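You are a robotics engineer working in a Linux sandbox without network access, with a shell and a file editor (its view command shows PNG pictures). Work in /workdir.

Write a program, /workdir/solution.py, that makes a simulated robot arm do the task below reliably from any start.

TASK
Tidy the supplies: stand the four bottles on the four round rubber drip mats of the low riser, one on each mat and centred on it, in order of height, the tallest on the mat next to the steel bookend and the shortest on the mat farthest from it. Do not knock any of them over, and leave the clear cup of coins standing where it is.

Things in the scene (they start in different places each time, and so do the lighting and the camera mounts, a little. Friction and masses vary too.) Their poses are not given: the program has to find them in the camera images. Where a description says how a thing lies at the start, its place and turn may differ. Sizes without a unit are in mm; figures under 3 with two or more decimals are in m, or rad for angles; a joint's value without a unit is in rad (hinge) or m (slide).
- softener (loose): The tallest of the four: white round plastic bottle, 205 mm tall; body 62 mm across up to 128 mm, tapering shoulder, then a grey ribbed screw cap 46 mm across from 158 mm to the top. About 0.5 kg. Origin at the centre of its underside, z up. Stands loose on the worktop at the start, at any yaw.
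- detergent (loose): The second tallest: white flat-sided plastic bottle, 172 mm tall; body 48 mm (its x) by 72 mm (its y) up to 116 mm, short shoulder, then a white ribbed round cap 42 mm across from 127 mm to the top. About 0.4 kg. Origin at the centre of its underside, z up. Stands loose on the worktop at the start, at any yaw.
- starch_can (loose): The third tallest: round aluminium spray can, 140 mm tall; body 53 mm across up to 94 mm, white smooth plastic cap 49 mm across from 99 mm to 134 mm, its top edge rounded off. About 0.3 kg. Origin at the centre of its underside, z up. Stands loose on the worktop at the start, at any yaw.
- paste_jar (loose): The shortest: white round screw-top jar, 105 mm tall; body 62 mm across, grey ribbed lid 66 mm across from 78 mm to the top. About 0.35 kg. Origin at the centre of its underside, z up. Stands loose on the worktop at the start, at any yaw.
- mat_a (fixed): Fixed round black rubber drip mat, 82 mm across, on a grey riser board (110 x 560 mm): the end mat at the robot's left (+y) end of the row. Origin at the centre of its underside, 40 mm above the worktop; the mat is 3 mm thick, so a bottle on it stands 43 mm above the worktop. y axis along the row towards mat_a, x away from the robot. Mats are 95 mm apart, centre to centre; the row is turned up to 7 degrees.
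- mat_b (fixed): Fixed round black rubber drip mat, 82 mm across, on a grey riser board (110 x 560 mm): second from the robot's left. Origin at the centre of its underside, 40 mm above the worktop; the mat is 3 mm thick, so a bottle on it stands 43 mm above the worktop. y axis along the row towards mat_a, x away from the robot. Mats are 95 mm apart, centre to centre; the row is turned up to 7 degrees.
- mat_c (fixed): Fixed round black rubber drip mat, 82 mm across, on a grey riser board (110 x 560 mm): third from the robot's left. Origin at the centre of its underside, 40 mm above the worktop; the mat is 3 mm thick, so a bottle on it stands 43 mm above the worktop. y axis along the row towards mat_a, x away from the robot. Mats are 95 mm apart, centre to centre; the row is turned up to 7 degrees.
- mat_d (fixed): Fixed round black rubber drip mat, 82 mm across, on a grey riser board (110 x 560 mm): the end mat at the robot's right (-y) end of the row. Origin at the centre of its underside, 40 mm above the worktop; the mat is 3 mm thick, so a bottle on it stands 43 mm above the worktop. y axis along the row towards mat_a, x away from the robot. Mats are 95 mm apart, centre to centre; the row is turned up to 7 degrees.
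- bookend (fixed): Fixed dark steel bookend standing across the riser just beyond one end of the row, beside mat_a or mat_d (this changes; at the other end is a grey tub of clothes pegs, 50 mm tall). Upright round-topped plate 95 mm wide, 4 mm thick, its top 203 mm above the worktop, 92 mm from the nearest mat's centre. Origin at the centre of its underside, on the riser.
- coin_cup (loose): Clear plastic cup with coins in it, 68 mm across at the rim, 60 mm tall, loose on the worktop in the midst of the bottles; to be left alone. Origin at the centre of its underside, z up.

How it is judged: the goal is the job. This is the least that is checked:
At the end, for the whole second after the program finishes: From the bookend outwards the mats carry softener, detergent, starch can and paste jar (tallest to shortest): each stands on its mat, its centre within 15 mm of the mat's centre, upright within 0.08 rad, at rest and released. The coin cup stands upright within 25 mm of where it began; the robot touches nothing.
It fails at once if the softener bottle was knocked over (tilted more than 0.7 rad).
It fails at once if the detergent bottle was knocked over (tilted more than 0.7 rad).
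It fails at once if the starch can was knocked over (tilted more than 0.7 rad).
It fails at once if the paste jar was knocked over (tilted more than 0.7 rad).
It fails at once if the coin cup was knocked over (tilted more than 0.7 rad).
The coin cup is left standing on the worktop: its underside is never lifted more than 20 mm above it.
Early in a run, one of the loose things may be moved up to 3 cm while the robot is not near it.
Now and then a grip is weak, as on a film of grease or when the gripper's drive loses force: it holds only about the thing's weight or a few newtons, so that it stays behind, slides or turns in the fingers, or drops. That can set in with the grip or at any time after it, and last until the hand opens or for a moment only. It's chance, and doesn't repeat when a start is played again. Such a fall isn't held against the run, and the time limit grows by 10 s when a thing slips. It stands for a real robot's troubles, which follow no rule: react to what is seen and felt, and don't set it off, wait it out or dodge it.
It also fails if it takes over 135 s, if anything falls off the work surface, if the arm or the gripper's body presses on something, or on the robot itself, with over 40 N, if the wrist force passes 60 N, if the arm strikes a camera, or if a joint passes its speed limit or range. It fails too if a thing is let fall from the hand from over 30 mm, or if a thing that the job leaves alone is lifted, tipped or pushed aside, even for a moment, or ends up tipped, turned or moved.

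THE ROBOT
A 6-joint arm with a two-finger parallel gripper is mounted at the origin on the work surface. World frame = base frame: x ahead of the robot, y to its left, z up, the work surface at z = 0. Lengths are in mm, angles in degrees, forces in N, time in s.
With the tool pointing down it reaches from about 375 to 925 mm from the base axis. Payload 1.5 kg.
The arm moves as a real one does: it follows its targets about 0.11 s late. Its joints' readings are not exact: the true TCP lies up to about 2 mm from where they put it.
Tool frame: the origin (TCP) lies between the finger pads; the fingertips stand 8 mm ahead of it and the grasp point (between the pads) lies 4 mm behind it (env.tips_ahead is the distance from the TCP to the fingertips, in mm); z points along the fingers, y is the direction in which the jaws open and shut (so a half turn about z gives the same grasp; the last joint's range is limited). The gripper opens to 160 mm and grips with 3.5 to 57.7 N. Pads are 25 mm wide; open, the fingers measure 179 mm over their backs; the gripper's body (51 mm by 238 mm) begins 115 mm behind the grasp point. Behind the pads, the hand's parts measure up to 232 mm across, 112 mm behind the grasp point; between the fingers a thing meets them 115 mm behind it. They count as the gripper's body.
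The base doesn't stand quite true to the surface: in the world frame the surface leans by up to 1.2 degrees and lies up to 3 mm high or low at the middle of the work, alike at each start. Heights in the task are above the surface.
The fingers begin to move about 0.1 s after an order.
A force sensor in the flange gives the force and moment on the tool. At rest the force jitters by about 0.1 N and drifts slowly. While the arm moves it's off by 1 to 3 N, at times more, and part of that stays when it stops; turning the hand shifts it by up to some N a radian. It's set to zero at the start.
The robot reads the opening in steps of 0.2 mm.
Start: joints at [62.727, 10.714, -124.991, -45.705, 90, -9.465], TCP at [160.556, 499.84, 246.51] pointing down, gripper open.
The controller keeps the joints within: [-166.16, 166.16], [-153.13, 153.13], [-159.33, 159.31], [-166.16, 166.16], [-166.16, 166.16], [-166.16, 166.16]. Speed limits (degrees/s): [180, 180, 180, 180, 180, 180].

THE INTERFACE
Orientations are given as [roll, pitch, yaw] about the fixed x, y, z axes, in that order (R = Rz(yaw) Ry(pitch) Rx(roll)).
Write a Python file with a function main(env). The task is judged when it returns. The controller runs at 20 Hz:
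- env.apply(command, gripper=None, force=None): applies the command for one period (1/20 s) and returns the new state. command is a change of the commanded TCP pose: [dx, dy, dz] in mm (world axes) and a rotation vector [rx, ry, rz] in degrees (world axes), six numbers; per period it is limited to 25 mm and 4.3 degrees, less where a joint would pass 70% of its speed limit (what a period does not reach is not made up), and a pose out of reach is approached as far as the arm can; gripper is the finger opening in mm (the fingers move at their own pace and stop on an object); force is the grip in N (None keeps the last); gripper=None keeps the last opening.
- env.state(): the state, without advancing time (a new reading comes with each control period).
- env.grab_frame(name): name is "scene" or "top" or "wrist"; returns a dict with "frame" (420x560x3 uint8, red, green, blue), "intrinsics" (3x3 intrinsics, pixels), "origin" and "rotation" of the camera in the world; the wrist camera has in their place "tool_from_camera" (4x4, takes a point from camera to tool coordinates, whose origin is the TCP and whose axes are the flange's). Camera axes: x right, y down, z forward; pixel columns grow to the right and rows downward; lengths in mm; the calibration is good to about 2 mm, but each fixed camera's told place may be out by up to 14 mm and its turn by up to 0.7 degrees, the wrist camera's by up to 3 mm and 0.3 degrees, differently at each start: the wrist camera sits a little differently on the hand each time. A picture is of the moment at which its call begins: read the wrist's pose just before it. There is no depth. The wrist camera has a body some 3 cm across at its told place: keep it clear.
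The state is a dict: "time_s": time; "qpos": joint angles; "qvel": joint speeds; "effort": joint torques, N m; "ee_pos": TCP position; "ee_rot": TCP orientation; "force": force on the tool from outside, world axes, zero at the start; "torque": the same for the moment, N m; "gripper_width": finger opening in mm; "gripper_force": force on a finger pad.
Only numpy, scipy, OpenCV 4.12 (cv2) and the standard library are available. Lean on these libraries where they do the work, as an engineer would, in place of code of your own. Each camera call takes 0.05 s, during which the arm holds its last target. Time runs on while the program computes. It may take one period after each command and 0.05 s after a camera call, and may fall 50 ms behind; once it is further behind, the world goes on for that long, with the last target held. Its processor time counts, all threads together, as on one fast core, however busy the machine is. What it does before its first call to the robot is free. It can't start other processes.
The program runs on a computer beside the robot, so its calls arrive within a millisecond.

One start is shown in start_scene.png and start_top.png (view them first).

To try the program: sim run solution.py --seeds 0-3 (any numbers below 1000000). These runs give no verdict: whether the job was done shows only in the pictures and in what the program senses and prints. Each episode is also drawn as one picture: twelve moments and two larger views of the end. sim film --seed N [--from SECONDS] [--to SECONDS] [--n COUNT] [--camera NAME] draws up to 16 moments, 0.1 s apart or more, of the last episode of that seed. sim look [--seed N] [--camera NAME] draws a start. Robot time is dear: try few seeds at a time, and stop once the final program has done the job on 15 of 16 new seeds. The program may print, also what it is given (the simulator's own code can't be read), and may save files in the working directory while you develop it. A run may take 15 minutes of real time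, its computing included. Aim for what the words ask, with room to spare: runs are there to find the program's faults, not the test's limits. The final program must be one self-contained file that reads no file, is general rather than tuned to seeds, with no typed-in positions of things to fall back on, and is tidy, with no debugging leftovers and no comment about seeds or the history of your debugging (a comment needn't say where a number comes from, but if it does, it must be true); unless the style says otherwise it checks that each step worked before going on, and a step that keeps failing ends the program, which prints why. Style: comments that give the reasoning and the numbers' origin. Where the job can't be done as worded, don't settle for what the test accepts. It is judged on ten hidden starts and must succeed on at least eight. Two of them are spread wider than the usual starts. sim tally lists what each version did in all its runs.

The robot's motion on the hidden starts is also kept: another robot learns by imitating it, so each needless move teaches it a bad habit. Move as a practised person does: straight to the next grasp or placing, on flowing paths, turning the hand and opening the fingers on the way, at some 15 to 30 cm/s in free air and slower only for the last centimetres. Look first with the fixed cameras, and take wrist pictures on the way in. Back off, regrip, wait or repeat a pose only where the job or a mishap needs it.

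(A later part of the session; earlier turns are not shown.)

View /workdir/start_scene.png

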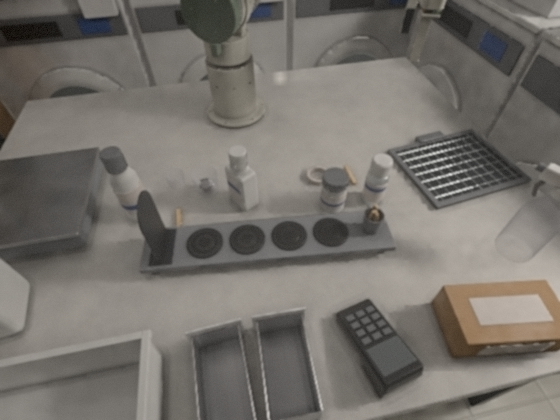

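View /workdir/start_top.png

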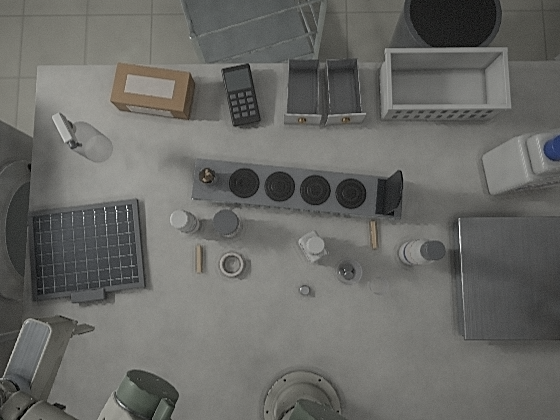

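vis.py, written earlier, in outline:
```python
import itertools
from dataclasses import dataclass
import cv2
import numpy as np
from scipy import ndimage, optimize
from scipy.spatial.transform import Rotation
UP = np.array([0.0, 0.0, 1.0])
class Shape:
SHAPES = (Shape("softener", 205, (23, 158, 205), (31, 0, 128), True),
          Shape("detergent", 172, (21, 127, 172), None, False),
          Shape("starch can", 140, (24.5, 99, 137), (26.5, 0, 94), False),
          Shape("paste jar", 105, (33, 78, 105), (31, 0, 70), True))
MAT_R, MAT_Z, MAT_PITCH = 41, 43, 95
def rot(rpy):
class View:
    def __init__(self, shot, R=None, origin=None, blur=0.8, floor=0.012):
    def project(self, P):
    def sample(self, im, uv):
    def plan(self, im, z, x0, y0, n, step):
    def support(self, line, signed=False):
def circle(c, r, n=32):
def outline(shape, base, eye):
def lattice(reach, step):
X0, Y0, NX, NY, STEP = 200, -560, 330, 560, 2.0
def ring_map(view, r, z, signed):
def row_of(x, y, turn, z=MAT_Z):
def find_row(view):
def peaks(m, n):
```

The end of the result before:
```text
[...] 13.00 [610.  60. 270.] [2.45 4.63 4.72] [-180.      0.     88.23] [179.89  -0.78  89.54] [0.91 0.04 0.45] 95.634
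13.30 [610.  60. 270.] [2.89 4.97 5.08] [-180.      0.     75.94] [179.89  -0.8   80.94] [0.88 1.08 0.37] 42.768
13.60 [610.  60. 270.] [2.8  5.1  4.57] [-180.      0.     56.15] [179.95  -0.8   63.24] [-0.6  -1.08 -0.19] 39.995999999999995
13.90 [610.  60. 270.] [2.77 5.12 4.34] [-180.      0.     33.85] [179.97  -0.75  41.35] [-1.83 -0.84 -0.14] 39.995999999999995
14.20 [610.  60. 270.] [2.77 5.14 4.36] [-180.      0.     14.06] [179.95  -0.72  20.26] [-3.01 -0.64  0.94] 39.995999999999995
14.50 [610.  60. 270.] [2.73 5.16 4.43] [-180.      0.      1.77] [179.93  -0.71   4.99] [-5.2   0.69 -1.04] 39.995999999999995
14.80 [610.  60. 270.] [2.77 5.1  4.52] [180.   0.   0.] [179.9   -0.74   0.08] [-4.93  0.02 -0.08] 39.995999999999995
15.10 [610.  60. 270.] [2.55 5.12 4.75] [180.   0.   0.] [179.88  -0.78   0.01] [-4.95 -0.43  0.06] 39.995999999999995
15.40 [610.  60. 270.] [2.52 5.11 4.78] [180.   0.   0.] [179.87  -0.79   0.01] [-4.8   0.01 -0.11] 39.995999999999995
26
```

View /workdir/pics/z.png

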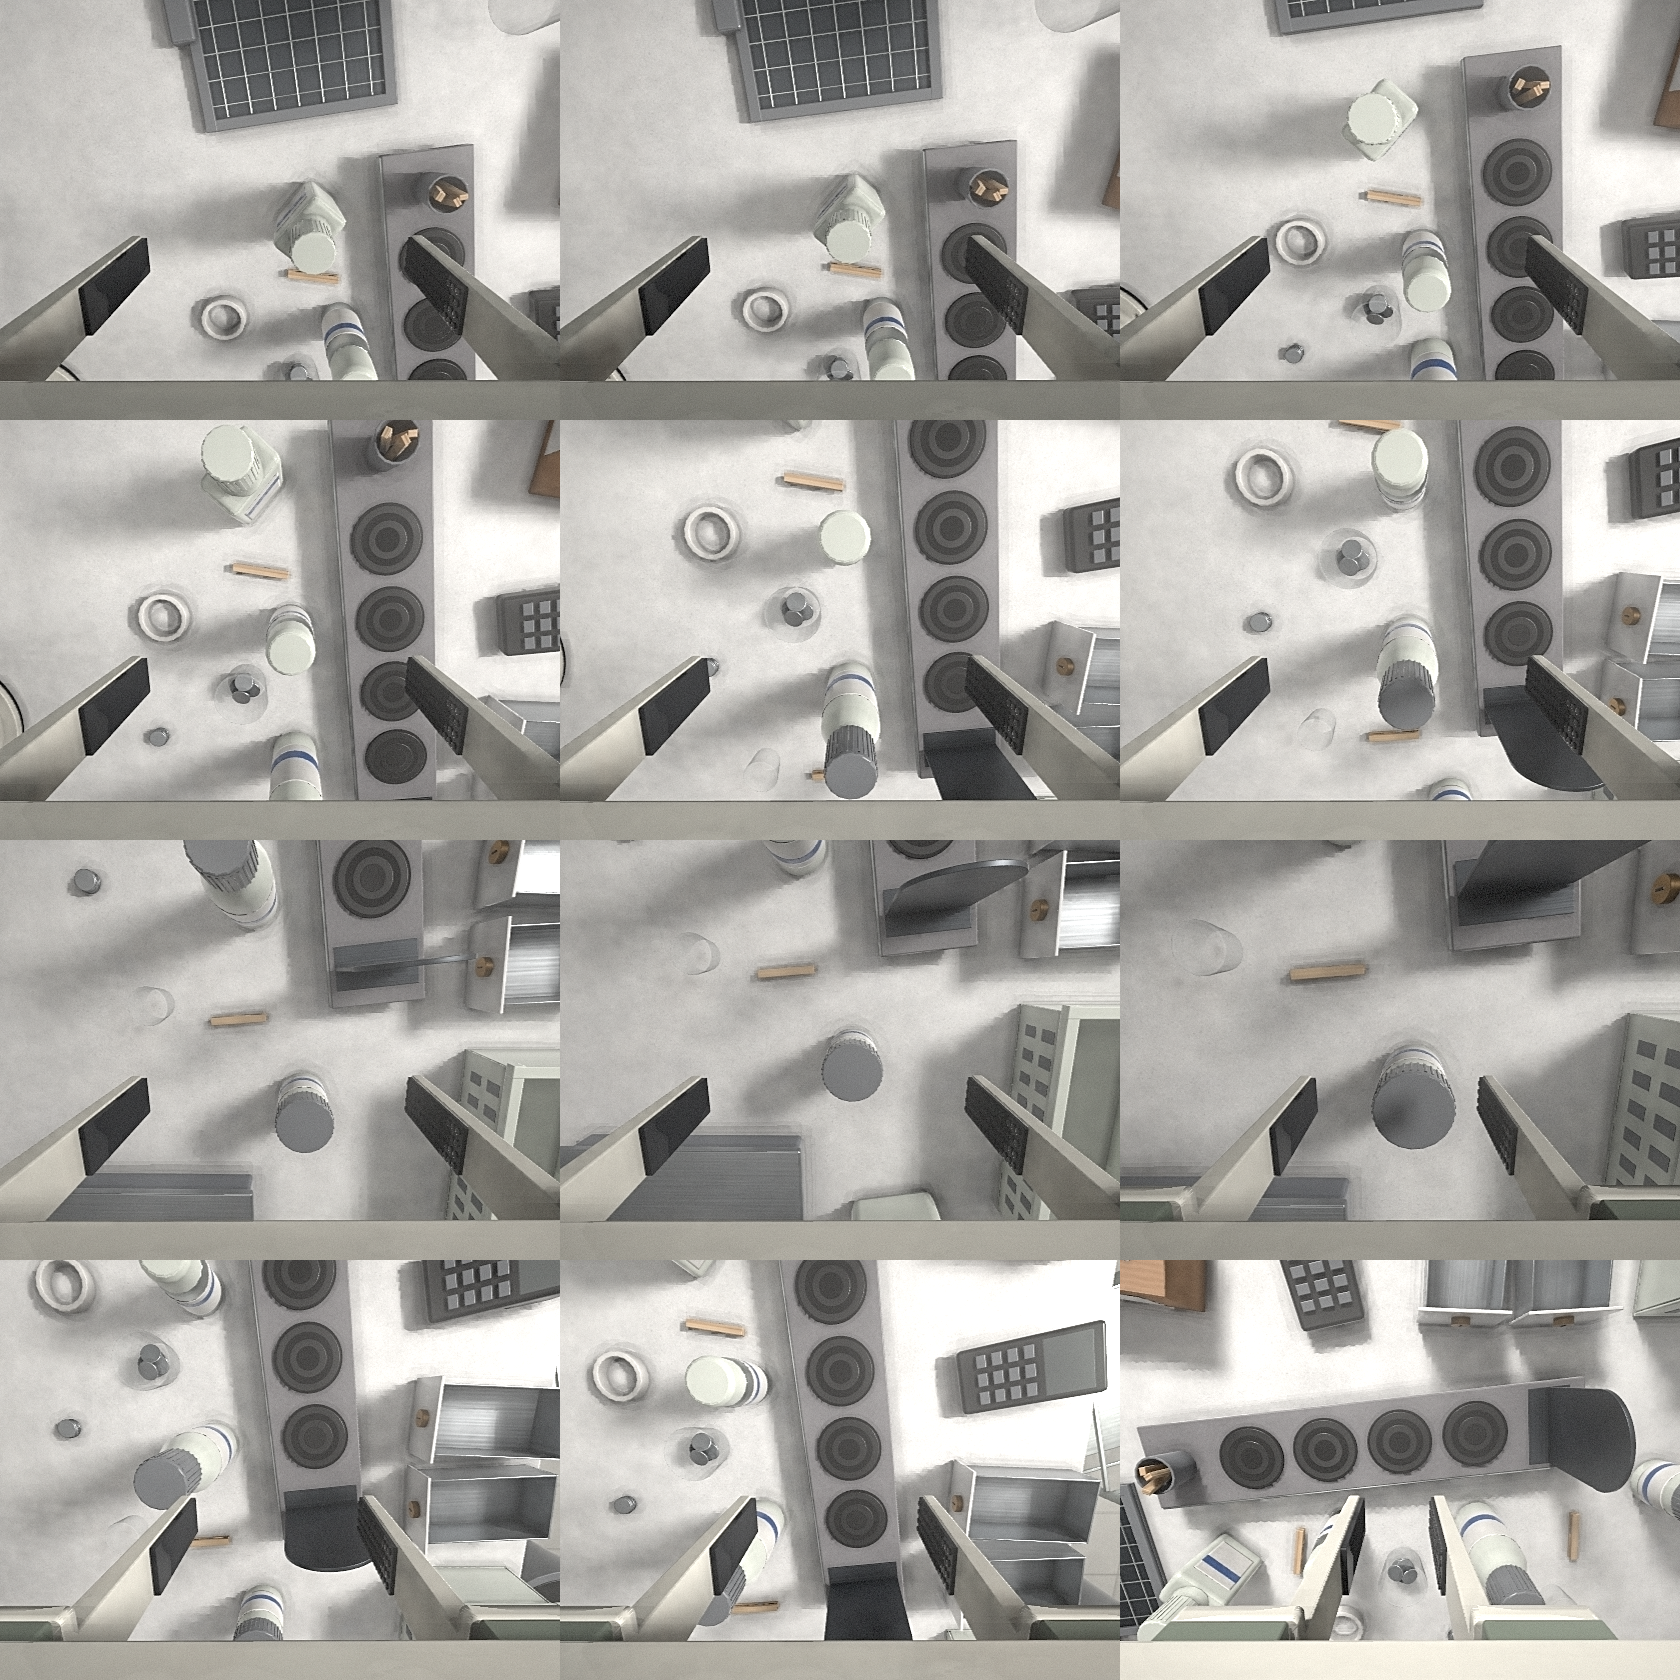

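```bash
cd /workdir; cat > t2.py <<'E'
from vis import *
import pickle,time
np.set_printoptions(precision=1,suppress=True,linewidth=200)
log,shots=pickle.load(open('data/probe.pkl','rb'))
def wv(s,f):
    R=rot(s['ee_rot']); T=np.array(f['tool_from_camera'])
    return View(f,R@T[:3,:3],s['ee_pos']+R@T[:3,3],blur=.9,floor=.008)
V=[wv(*x) for x in shots]
crops=[]
for sh,p in zip(SHAPES,[(495,0),(455,335),(485,172),(550,-262)]):
  print(sh.name); n=0
  for i,v in enumerate(V):
    b=np.array([*p,0.]); uv=v.project(b+sh.height*UP)
    if not(30<uv[0]<530 and 25<uv[1]<355): continue
    for re,st in((24,2),(2,.4)):
        L=b+lattice(re,st); s,l=fit(v,sh,L); k=(s/l).argmax(); b=L[k]
    print('  ',i,v.origin,b,round((s/l)[k],2))
    im=cv2.resize(v.rgb,None,fx=3,fy=3,interpolation=cv2.INTER_CUBIC)
    for ln in outline(sh,b[None],v.origin):
        for q in v.project(ln[0]): cv2.circle(im,np.int32(q*3+1),1,(255,0,0),-1)
    if (sh.name,i) in [('softener',10),('softener',12),('softener',24),('detergent',3),('detergent',8),('detergent',25),('starch can',6),('starch can',24),('starch can',8),('paste jar',15),('paste jar',18),('paste jar',14)]:
        c=v.project(b+sh.height*.6*UP)*3; crops.append(cv2.getRectSubPix(im,(440,440),tuple(map(float,c))))
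for i,v in enumerate(V):
    r0=np.array([610,135,15.,43])
    m=row_of(r0[0],r0[1],r0[2]/140); uv=v.project(m); ok=(uv[:,0]>40)&(uv[:,0]<520)&(uv[:,1]>20)&(uv[:,1]<350)
    if ok.sum()<3: continue
    f = lambda p: -v.support(circle(row_of(p[0], p[1], p[2] / 140, p[3])[ok], MAT_R), True)[0].sum()
    r0=min((r0+np.r_[l,0] for l in lattice(20,2)),key=f)
    r=optimize.minimize(f,r0,method="Nelder-Mead",options=dict(initial_simplex=r0+np.vstack([np.zeros(4),2*np.eye(4)])))
    print(i,v.origin,r.x,r.fun)
while len(crops)<12: crops.append(crops[0]*0)
cv2.imwrite('pics/z.png',np.vstack([np.hstack(crops[i*4:i*4+4]) for i in range(3)])[:,:,::-1])
E
python3 t2.py
```

View /workdir/pics/z.png

```text
softener
   10 [488.2 137.7 447.7] [494.6  -1.6   0. ] 0.44
   11 [491.5  76.7 447.5] [492.6  -4.4   0. ] 0.46
   12 [491.9  73.  447.4] [493.   -5.6   0. ] 0.43
   13 [497.4  48.9 447.3] [495.  -15.2   0. ] 0.48
   14 [515.7 -32.9 447. ] [501.  -2.   0.] 0.29
   22 [593.1  30.3 467.8] [476.6   7.2   0. ] 0.2
   23 [610.7 115.9 467.5] [518.2 -24.8   0. ] 0.3
   24 [616.  140.5 467.2] [493.8 -16.    0. ] 0.25
   25 [688.3  61.6 467.3] [487.   -3.2   0. ] 0.26
detergent
   2 [351.7 465.8 443.8] [480.6 314.2   0. ] 0.42
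   3 [416.8 422.5 445.9] [440.6 313.4   0. ] 0.5
   4 [435.6 410.9 447.1] [441.4 313.8   0. ] 0.48
   5 [443.2 384.8 447. ] [440.6 313.4   0. ] 0.43
   6 [464.8 307.3 447.6] [441.8 312.2   0. ] 0.63
starch can
   5 [443.2 384.8 447. ] [487.  149.6   0. ] 0.67
   6 [464.8 307.3 447.6] [487.  148.4   0. ] 0.68
   7 [481.2 248.5 447.4] [487.8 148.    0. ] 0.57
   8 [482.  245.  447.4] [489.  150.8   0. ] 0.59
   9 [483.3 218.  447.3] [487.8 151.2   0. ] 0.63
   10 [488.2 137.7 447.7] [490.2 150.    0. ] 0.44
   23 [610.7 115.9 467.5] [488.6 148.    0. ] 0.6
   24 [616.  140.5 467.2] [487.8 146.4   0. ] 0.66
   25 [688.3  61.6 467.3] [487.  147.2   0. ] 0.35
paste jar
   14 [515.7 -32.9 447. ] [ 558.  -281.2    0. ] 0.44
   15 [ 536.5 -126.3  446.5] [ 558.4 -288.     0. ] 0.47
   16 [ 549.4 -184.   446.9] [ 556.4 -284.     0. ] 0.49
   17 [ 549.9 -186.8  446.9] [ 556.8 -284.4    0. ] 0.43
   18 [ 550.4 -187.1  347.8] [ 556.8 -277.6    0. ] 0.38
   19 [ 549.6 -186.8  466.7] [ 556.  -285.6    0. ] 0.45
   20 [ 555.  -163.3  466.9] [ 558.8 -277.6    0. ] 0.47
   21 [572.2 -76.8 467.5] [ 558.  -286.8    0. ] 0.4
6 [464.8 307.3 447.6] [615.6 113.8  15.8  45.7] -455.431396484375
7 [481.2 248.5 447.4] [615.3 113.9  15.6  47.4] -701.25634765625
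8 [482.  245.  447.4] [615.4 113.9  15.7  47.7] -709.0687255859375
9 [483.3 218.  447.3] [616.1 113.6  16.1  46.2] -720.8912353515625
10 [488.2 137.7 447.7] [611.  111.4  15.6  46.6] -307.498779296875
11 [491.5  76.7 447.5] [610.8 112.1  15.1  46.1] -308.7065124511719
12 [491.9  73.  447.4] [611.2 116.3  13.7  44.1] -235.79501342773438
23 [610.7 115.9 467.5] [612.1 109.3  14.7  44.4] -290.5025634765625
24 [616.  140.5 467.2] [616.4 112.9  15.7  49. ] -602.858642578125
25 [688.3  61.6 467.3] [616.4 114.5  15.4  45.2] -789.443603515625
```

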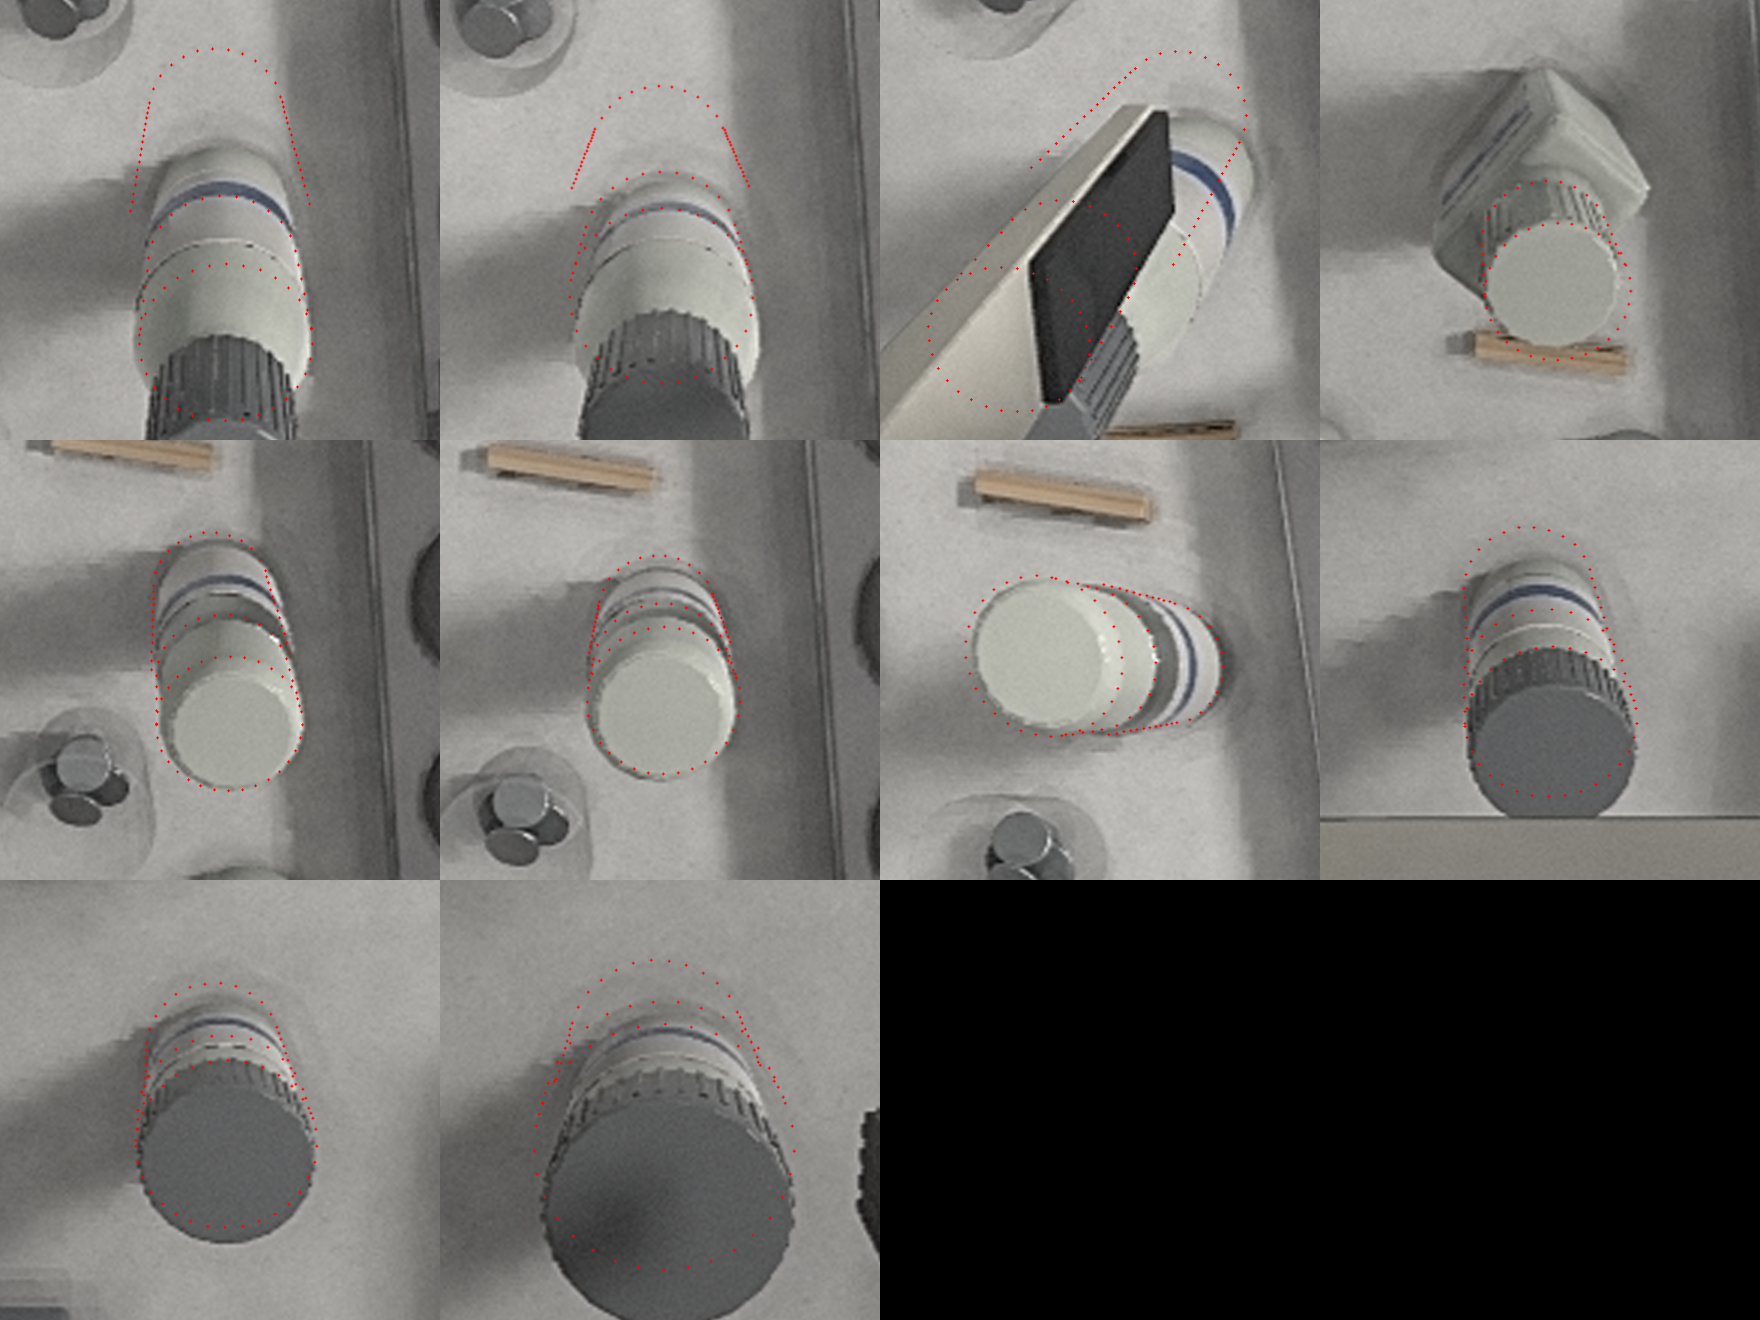

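```bash
cd /workdir; cat > t2.py <<'E'
from vis import *
import pickle,time
np.set_printoptions(precision=1,suppress=True,linewidth=200)
log,shots=pickle.load(open('data/probe.pkl','rb'))
def wv(s,f):
    R=rot(s['ee_rot']); T=np.array(f['tool_from_camera'])
    return View(f,R@T[:3,:3],s['ee_pos']+R@T[:3,3],blur=.9,floor=.008)
V=[wv(*x) for x in shots]
crops=[]
def disc(v,c,z,r,reach=40):
    h=int(reach+r+5); p=v.plan(v.light,z,c[0]-h,c[1]-h,(2*h+1,2*h+1),1.)
    gx = cv2.Sobel(p, -1, 1, 0, scale=1 / 8); gy = cv2.Sobel(p, -1, 0, 1, scale=1 / 8)
    n2 = gx * gx + gy * gy + 0.01 ** 2
    k=int(r)+3; yy,xx=np.mgrid[-k:k+1,-k:k+1]; d=np.hypot(xx,yy); a=np.arctan2(yy,xx)
    w=np.exp(-(d-r)**2/1.5); w/=w.sum(); i=(d<r-3)*1.; i/=i.sum()
    m=cv2.filter2D((gx*gx-gy*gy)/n2,-1,w*np.cos(2*a))+cv2.filter2D(2*gx*gy/n2,-1,w*np.sin(2*a))-2*cv2.filter2D((gx*gx+gy*gy)/n2,-1,i)
    m=m[h-reach:h+reach+1,h-reach:h+reach+1]; _,s,_,(j,i)=cv2.minMaxLoc(m)
    return s,np.array([c[0]-reach+i,c[1]-reach+j,r])
for sh,p in zip(SHAPES,[(495,-15),(441,313),(487,150),(556,-284)]):
  print(sh.name); n=0
  for i,v in enumerate(V):
    b=np.array([*p,0.]); uv=v.project(b+sh.height*UP)
    if not(30<uv[0]<530 and 25<uv[1]<355): continue
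    s,q=max((disc(v,p,sh.height,r) for r in sh.cap[0]+np.arange(-5,2,.5)),key=lambda t:t[0])
    print('  ',i,v.origin,q,round(s,2))
    if n<6: crops.append(cv2.resize(v.plan(v.rgb,sh.height,q[0]-50,q[1]-50,(300,300),1/3),None,fx=1,fy=1)); cv2.circle(crops[-1],(150,150),int(q[2]*3),(255,0,0)); n+=1
  for _ in range(6-n): crops.append(crops[0]*0)
cv2.imwrite('pics/z.png',np.vstack([np.hstack(crops[i*6:i*6+6]) for i in range(4)])[:,:,::-1])
# unwrapped label colours
for sh,p,i in ((SHAPES[0],(494,-24),10),(SHAPES[2],(487,149),24),(SHAPES[3],(557,-287),14)):
    v=V[i]; b=np.array([*p,0.]); u=(v.origin-b)*[1,1,0]; u/=np.linalg.norm(u); z=np.arange(0,110,1.)
    c=v.sample(v.rgb,v.project(b+u*sh.body[0]+z[:,None]*UP)).astype(int); print(sh.name,z[(c[:,2]-c[:,0])>15])
E
python3 t2.py
```

View /workdir/pics/z.png

```text
softener
   10 [488.2 137.7 447.7] [494.  -46.   20.5] 0.39
   11 [491.5  76.7 447.5] [455. -43.  18.] -0.25
   12 [491.9  73.  447.4] [455. -47.  18.] -0.31
   13 [497.4  48.9 447.3] [457.  18.  18.] -0.22
   14 [515.7 -32.9 447. ] [493. -46.  22.] 0.35
   21 [572.2 -76.8 467.5] [492.  -45.   20.5] 0.31
   22 [593.1  30.3 467.8] [492.  -46.   20.5] 0.25
   23 [610.7 115.9 467.5] [485.  -1.  18.] -0.52
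   24 [616.  140.5 467.2] [474.   6.  18.] -0.61
   25 [688.3  61.6 467.3] [521. -29.  20.] -0.44
detergent
   1 [270.9 519.3 440.2] [420.  293.   22.5] -0.31
   2 [351.7 465.8 443.8] [435. 318.  16.] 0.35
   3 [416.8 422.5 445.9] [439. 316.  18.] 0.54
   4 [435.6 410.9 447.1] [439. 316.  18.] 0.47
   5 [443.2 384.8 447. ] [439.  316.   17.5] 0.42
   6 [464.8 307.3 447.6] [439. 314.  18.] 0.5
   7 [481.2 248.5 447.4] [440. 314.  19.] 0.47
   8 [482.  245.  447.4] [440. 314.  19.] 0.45
starch can
   6 [464.8 307.3 447.6] [488.  147.   19.5] 0.53
   7 [481.2 248.5 447.4] [487.  148.   19.5] 0.54
   8 [482.  245.  447.4] [488.  147.   19.5] 0.55
   9 [483.3 218.  447.3] [487.  147.   19.5] 0.55
   10 [488.2 137.7 447.7] [488. 146.  20.] 0.6
   11 [491.5  76.7 447.5] [487.  147.   19.5] 0.61
   12 [491.9  73.  447.4] [487.  147.   19.5] 0.61
   23 [610.7 115.9 467.5] [487.  146.   19.5] 0.53
   24 [616.  140.5 467.2] [488.  146.   19.5] 0.57
   25 [688.3  61.6 467.3] [474.  187.   19.5] -0.28
paste jar
   14 [515.7 -32.9 447. ] [ 559.  -296.    30.5] 0.4
   15 [ 536.5 -126.3  446.5] [ 558. -296.   31.] 0.4
   16 [ 549.4 -184.   446.9] [ 558. -296.   31.] 0.38
   17 [ 549.9 -186.8  446.9] [ 559. -296.   31.] 0.4
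   18 [ 550.4 -187.1  347.8] [ 558.  -296.    31.5] -0.2
   19 [ 549.6 -186.8  466.7] [ 559. -296.   31.] 0.39
   20 [ 555.  -163.3  466.9] [ 558. -296.   31.] 0.41
   21 [572.2 -76.8 467.5] [ 558. -296.   31.] 0.48
softener []
starch can []
paste jar [49.]
```

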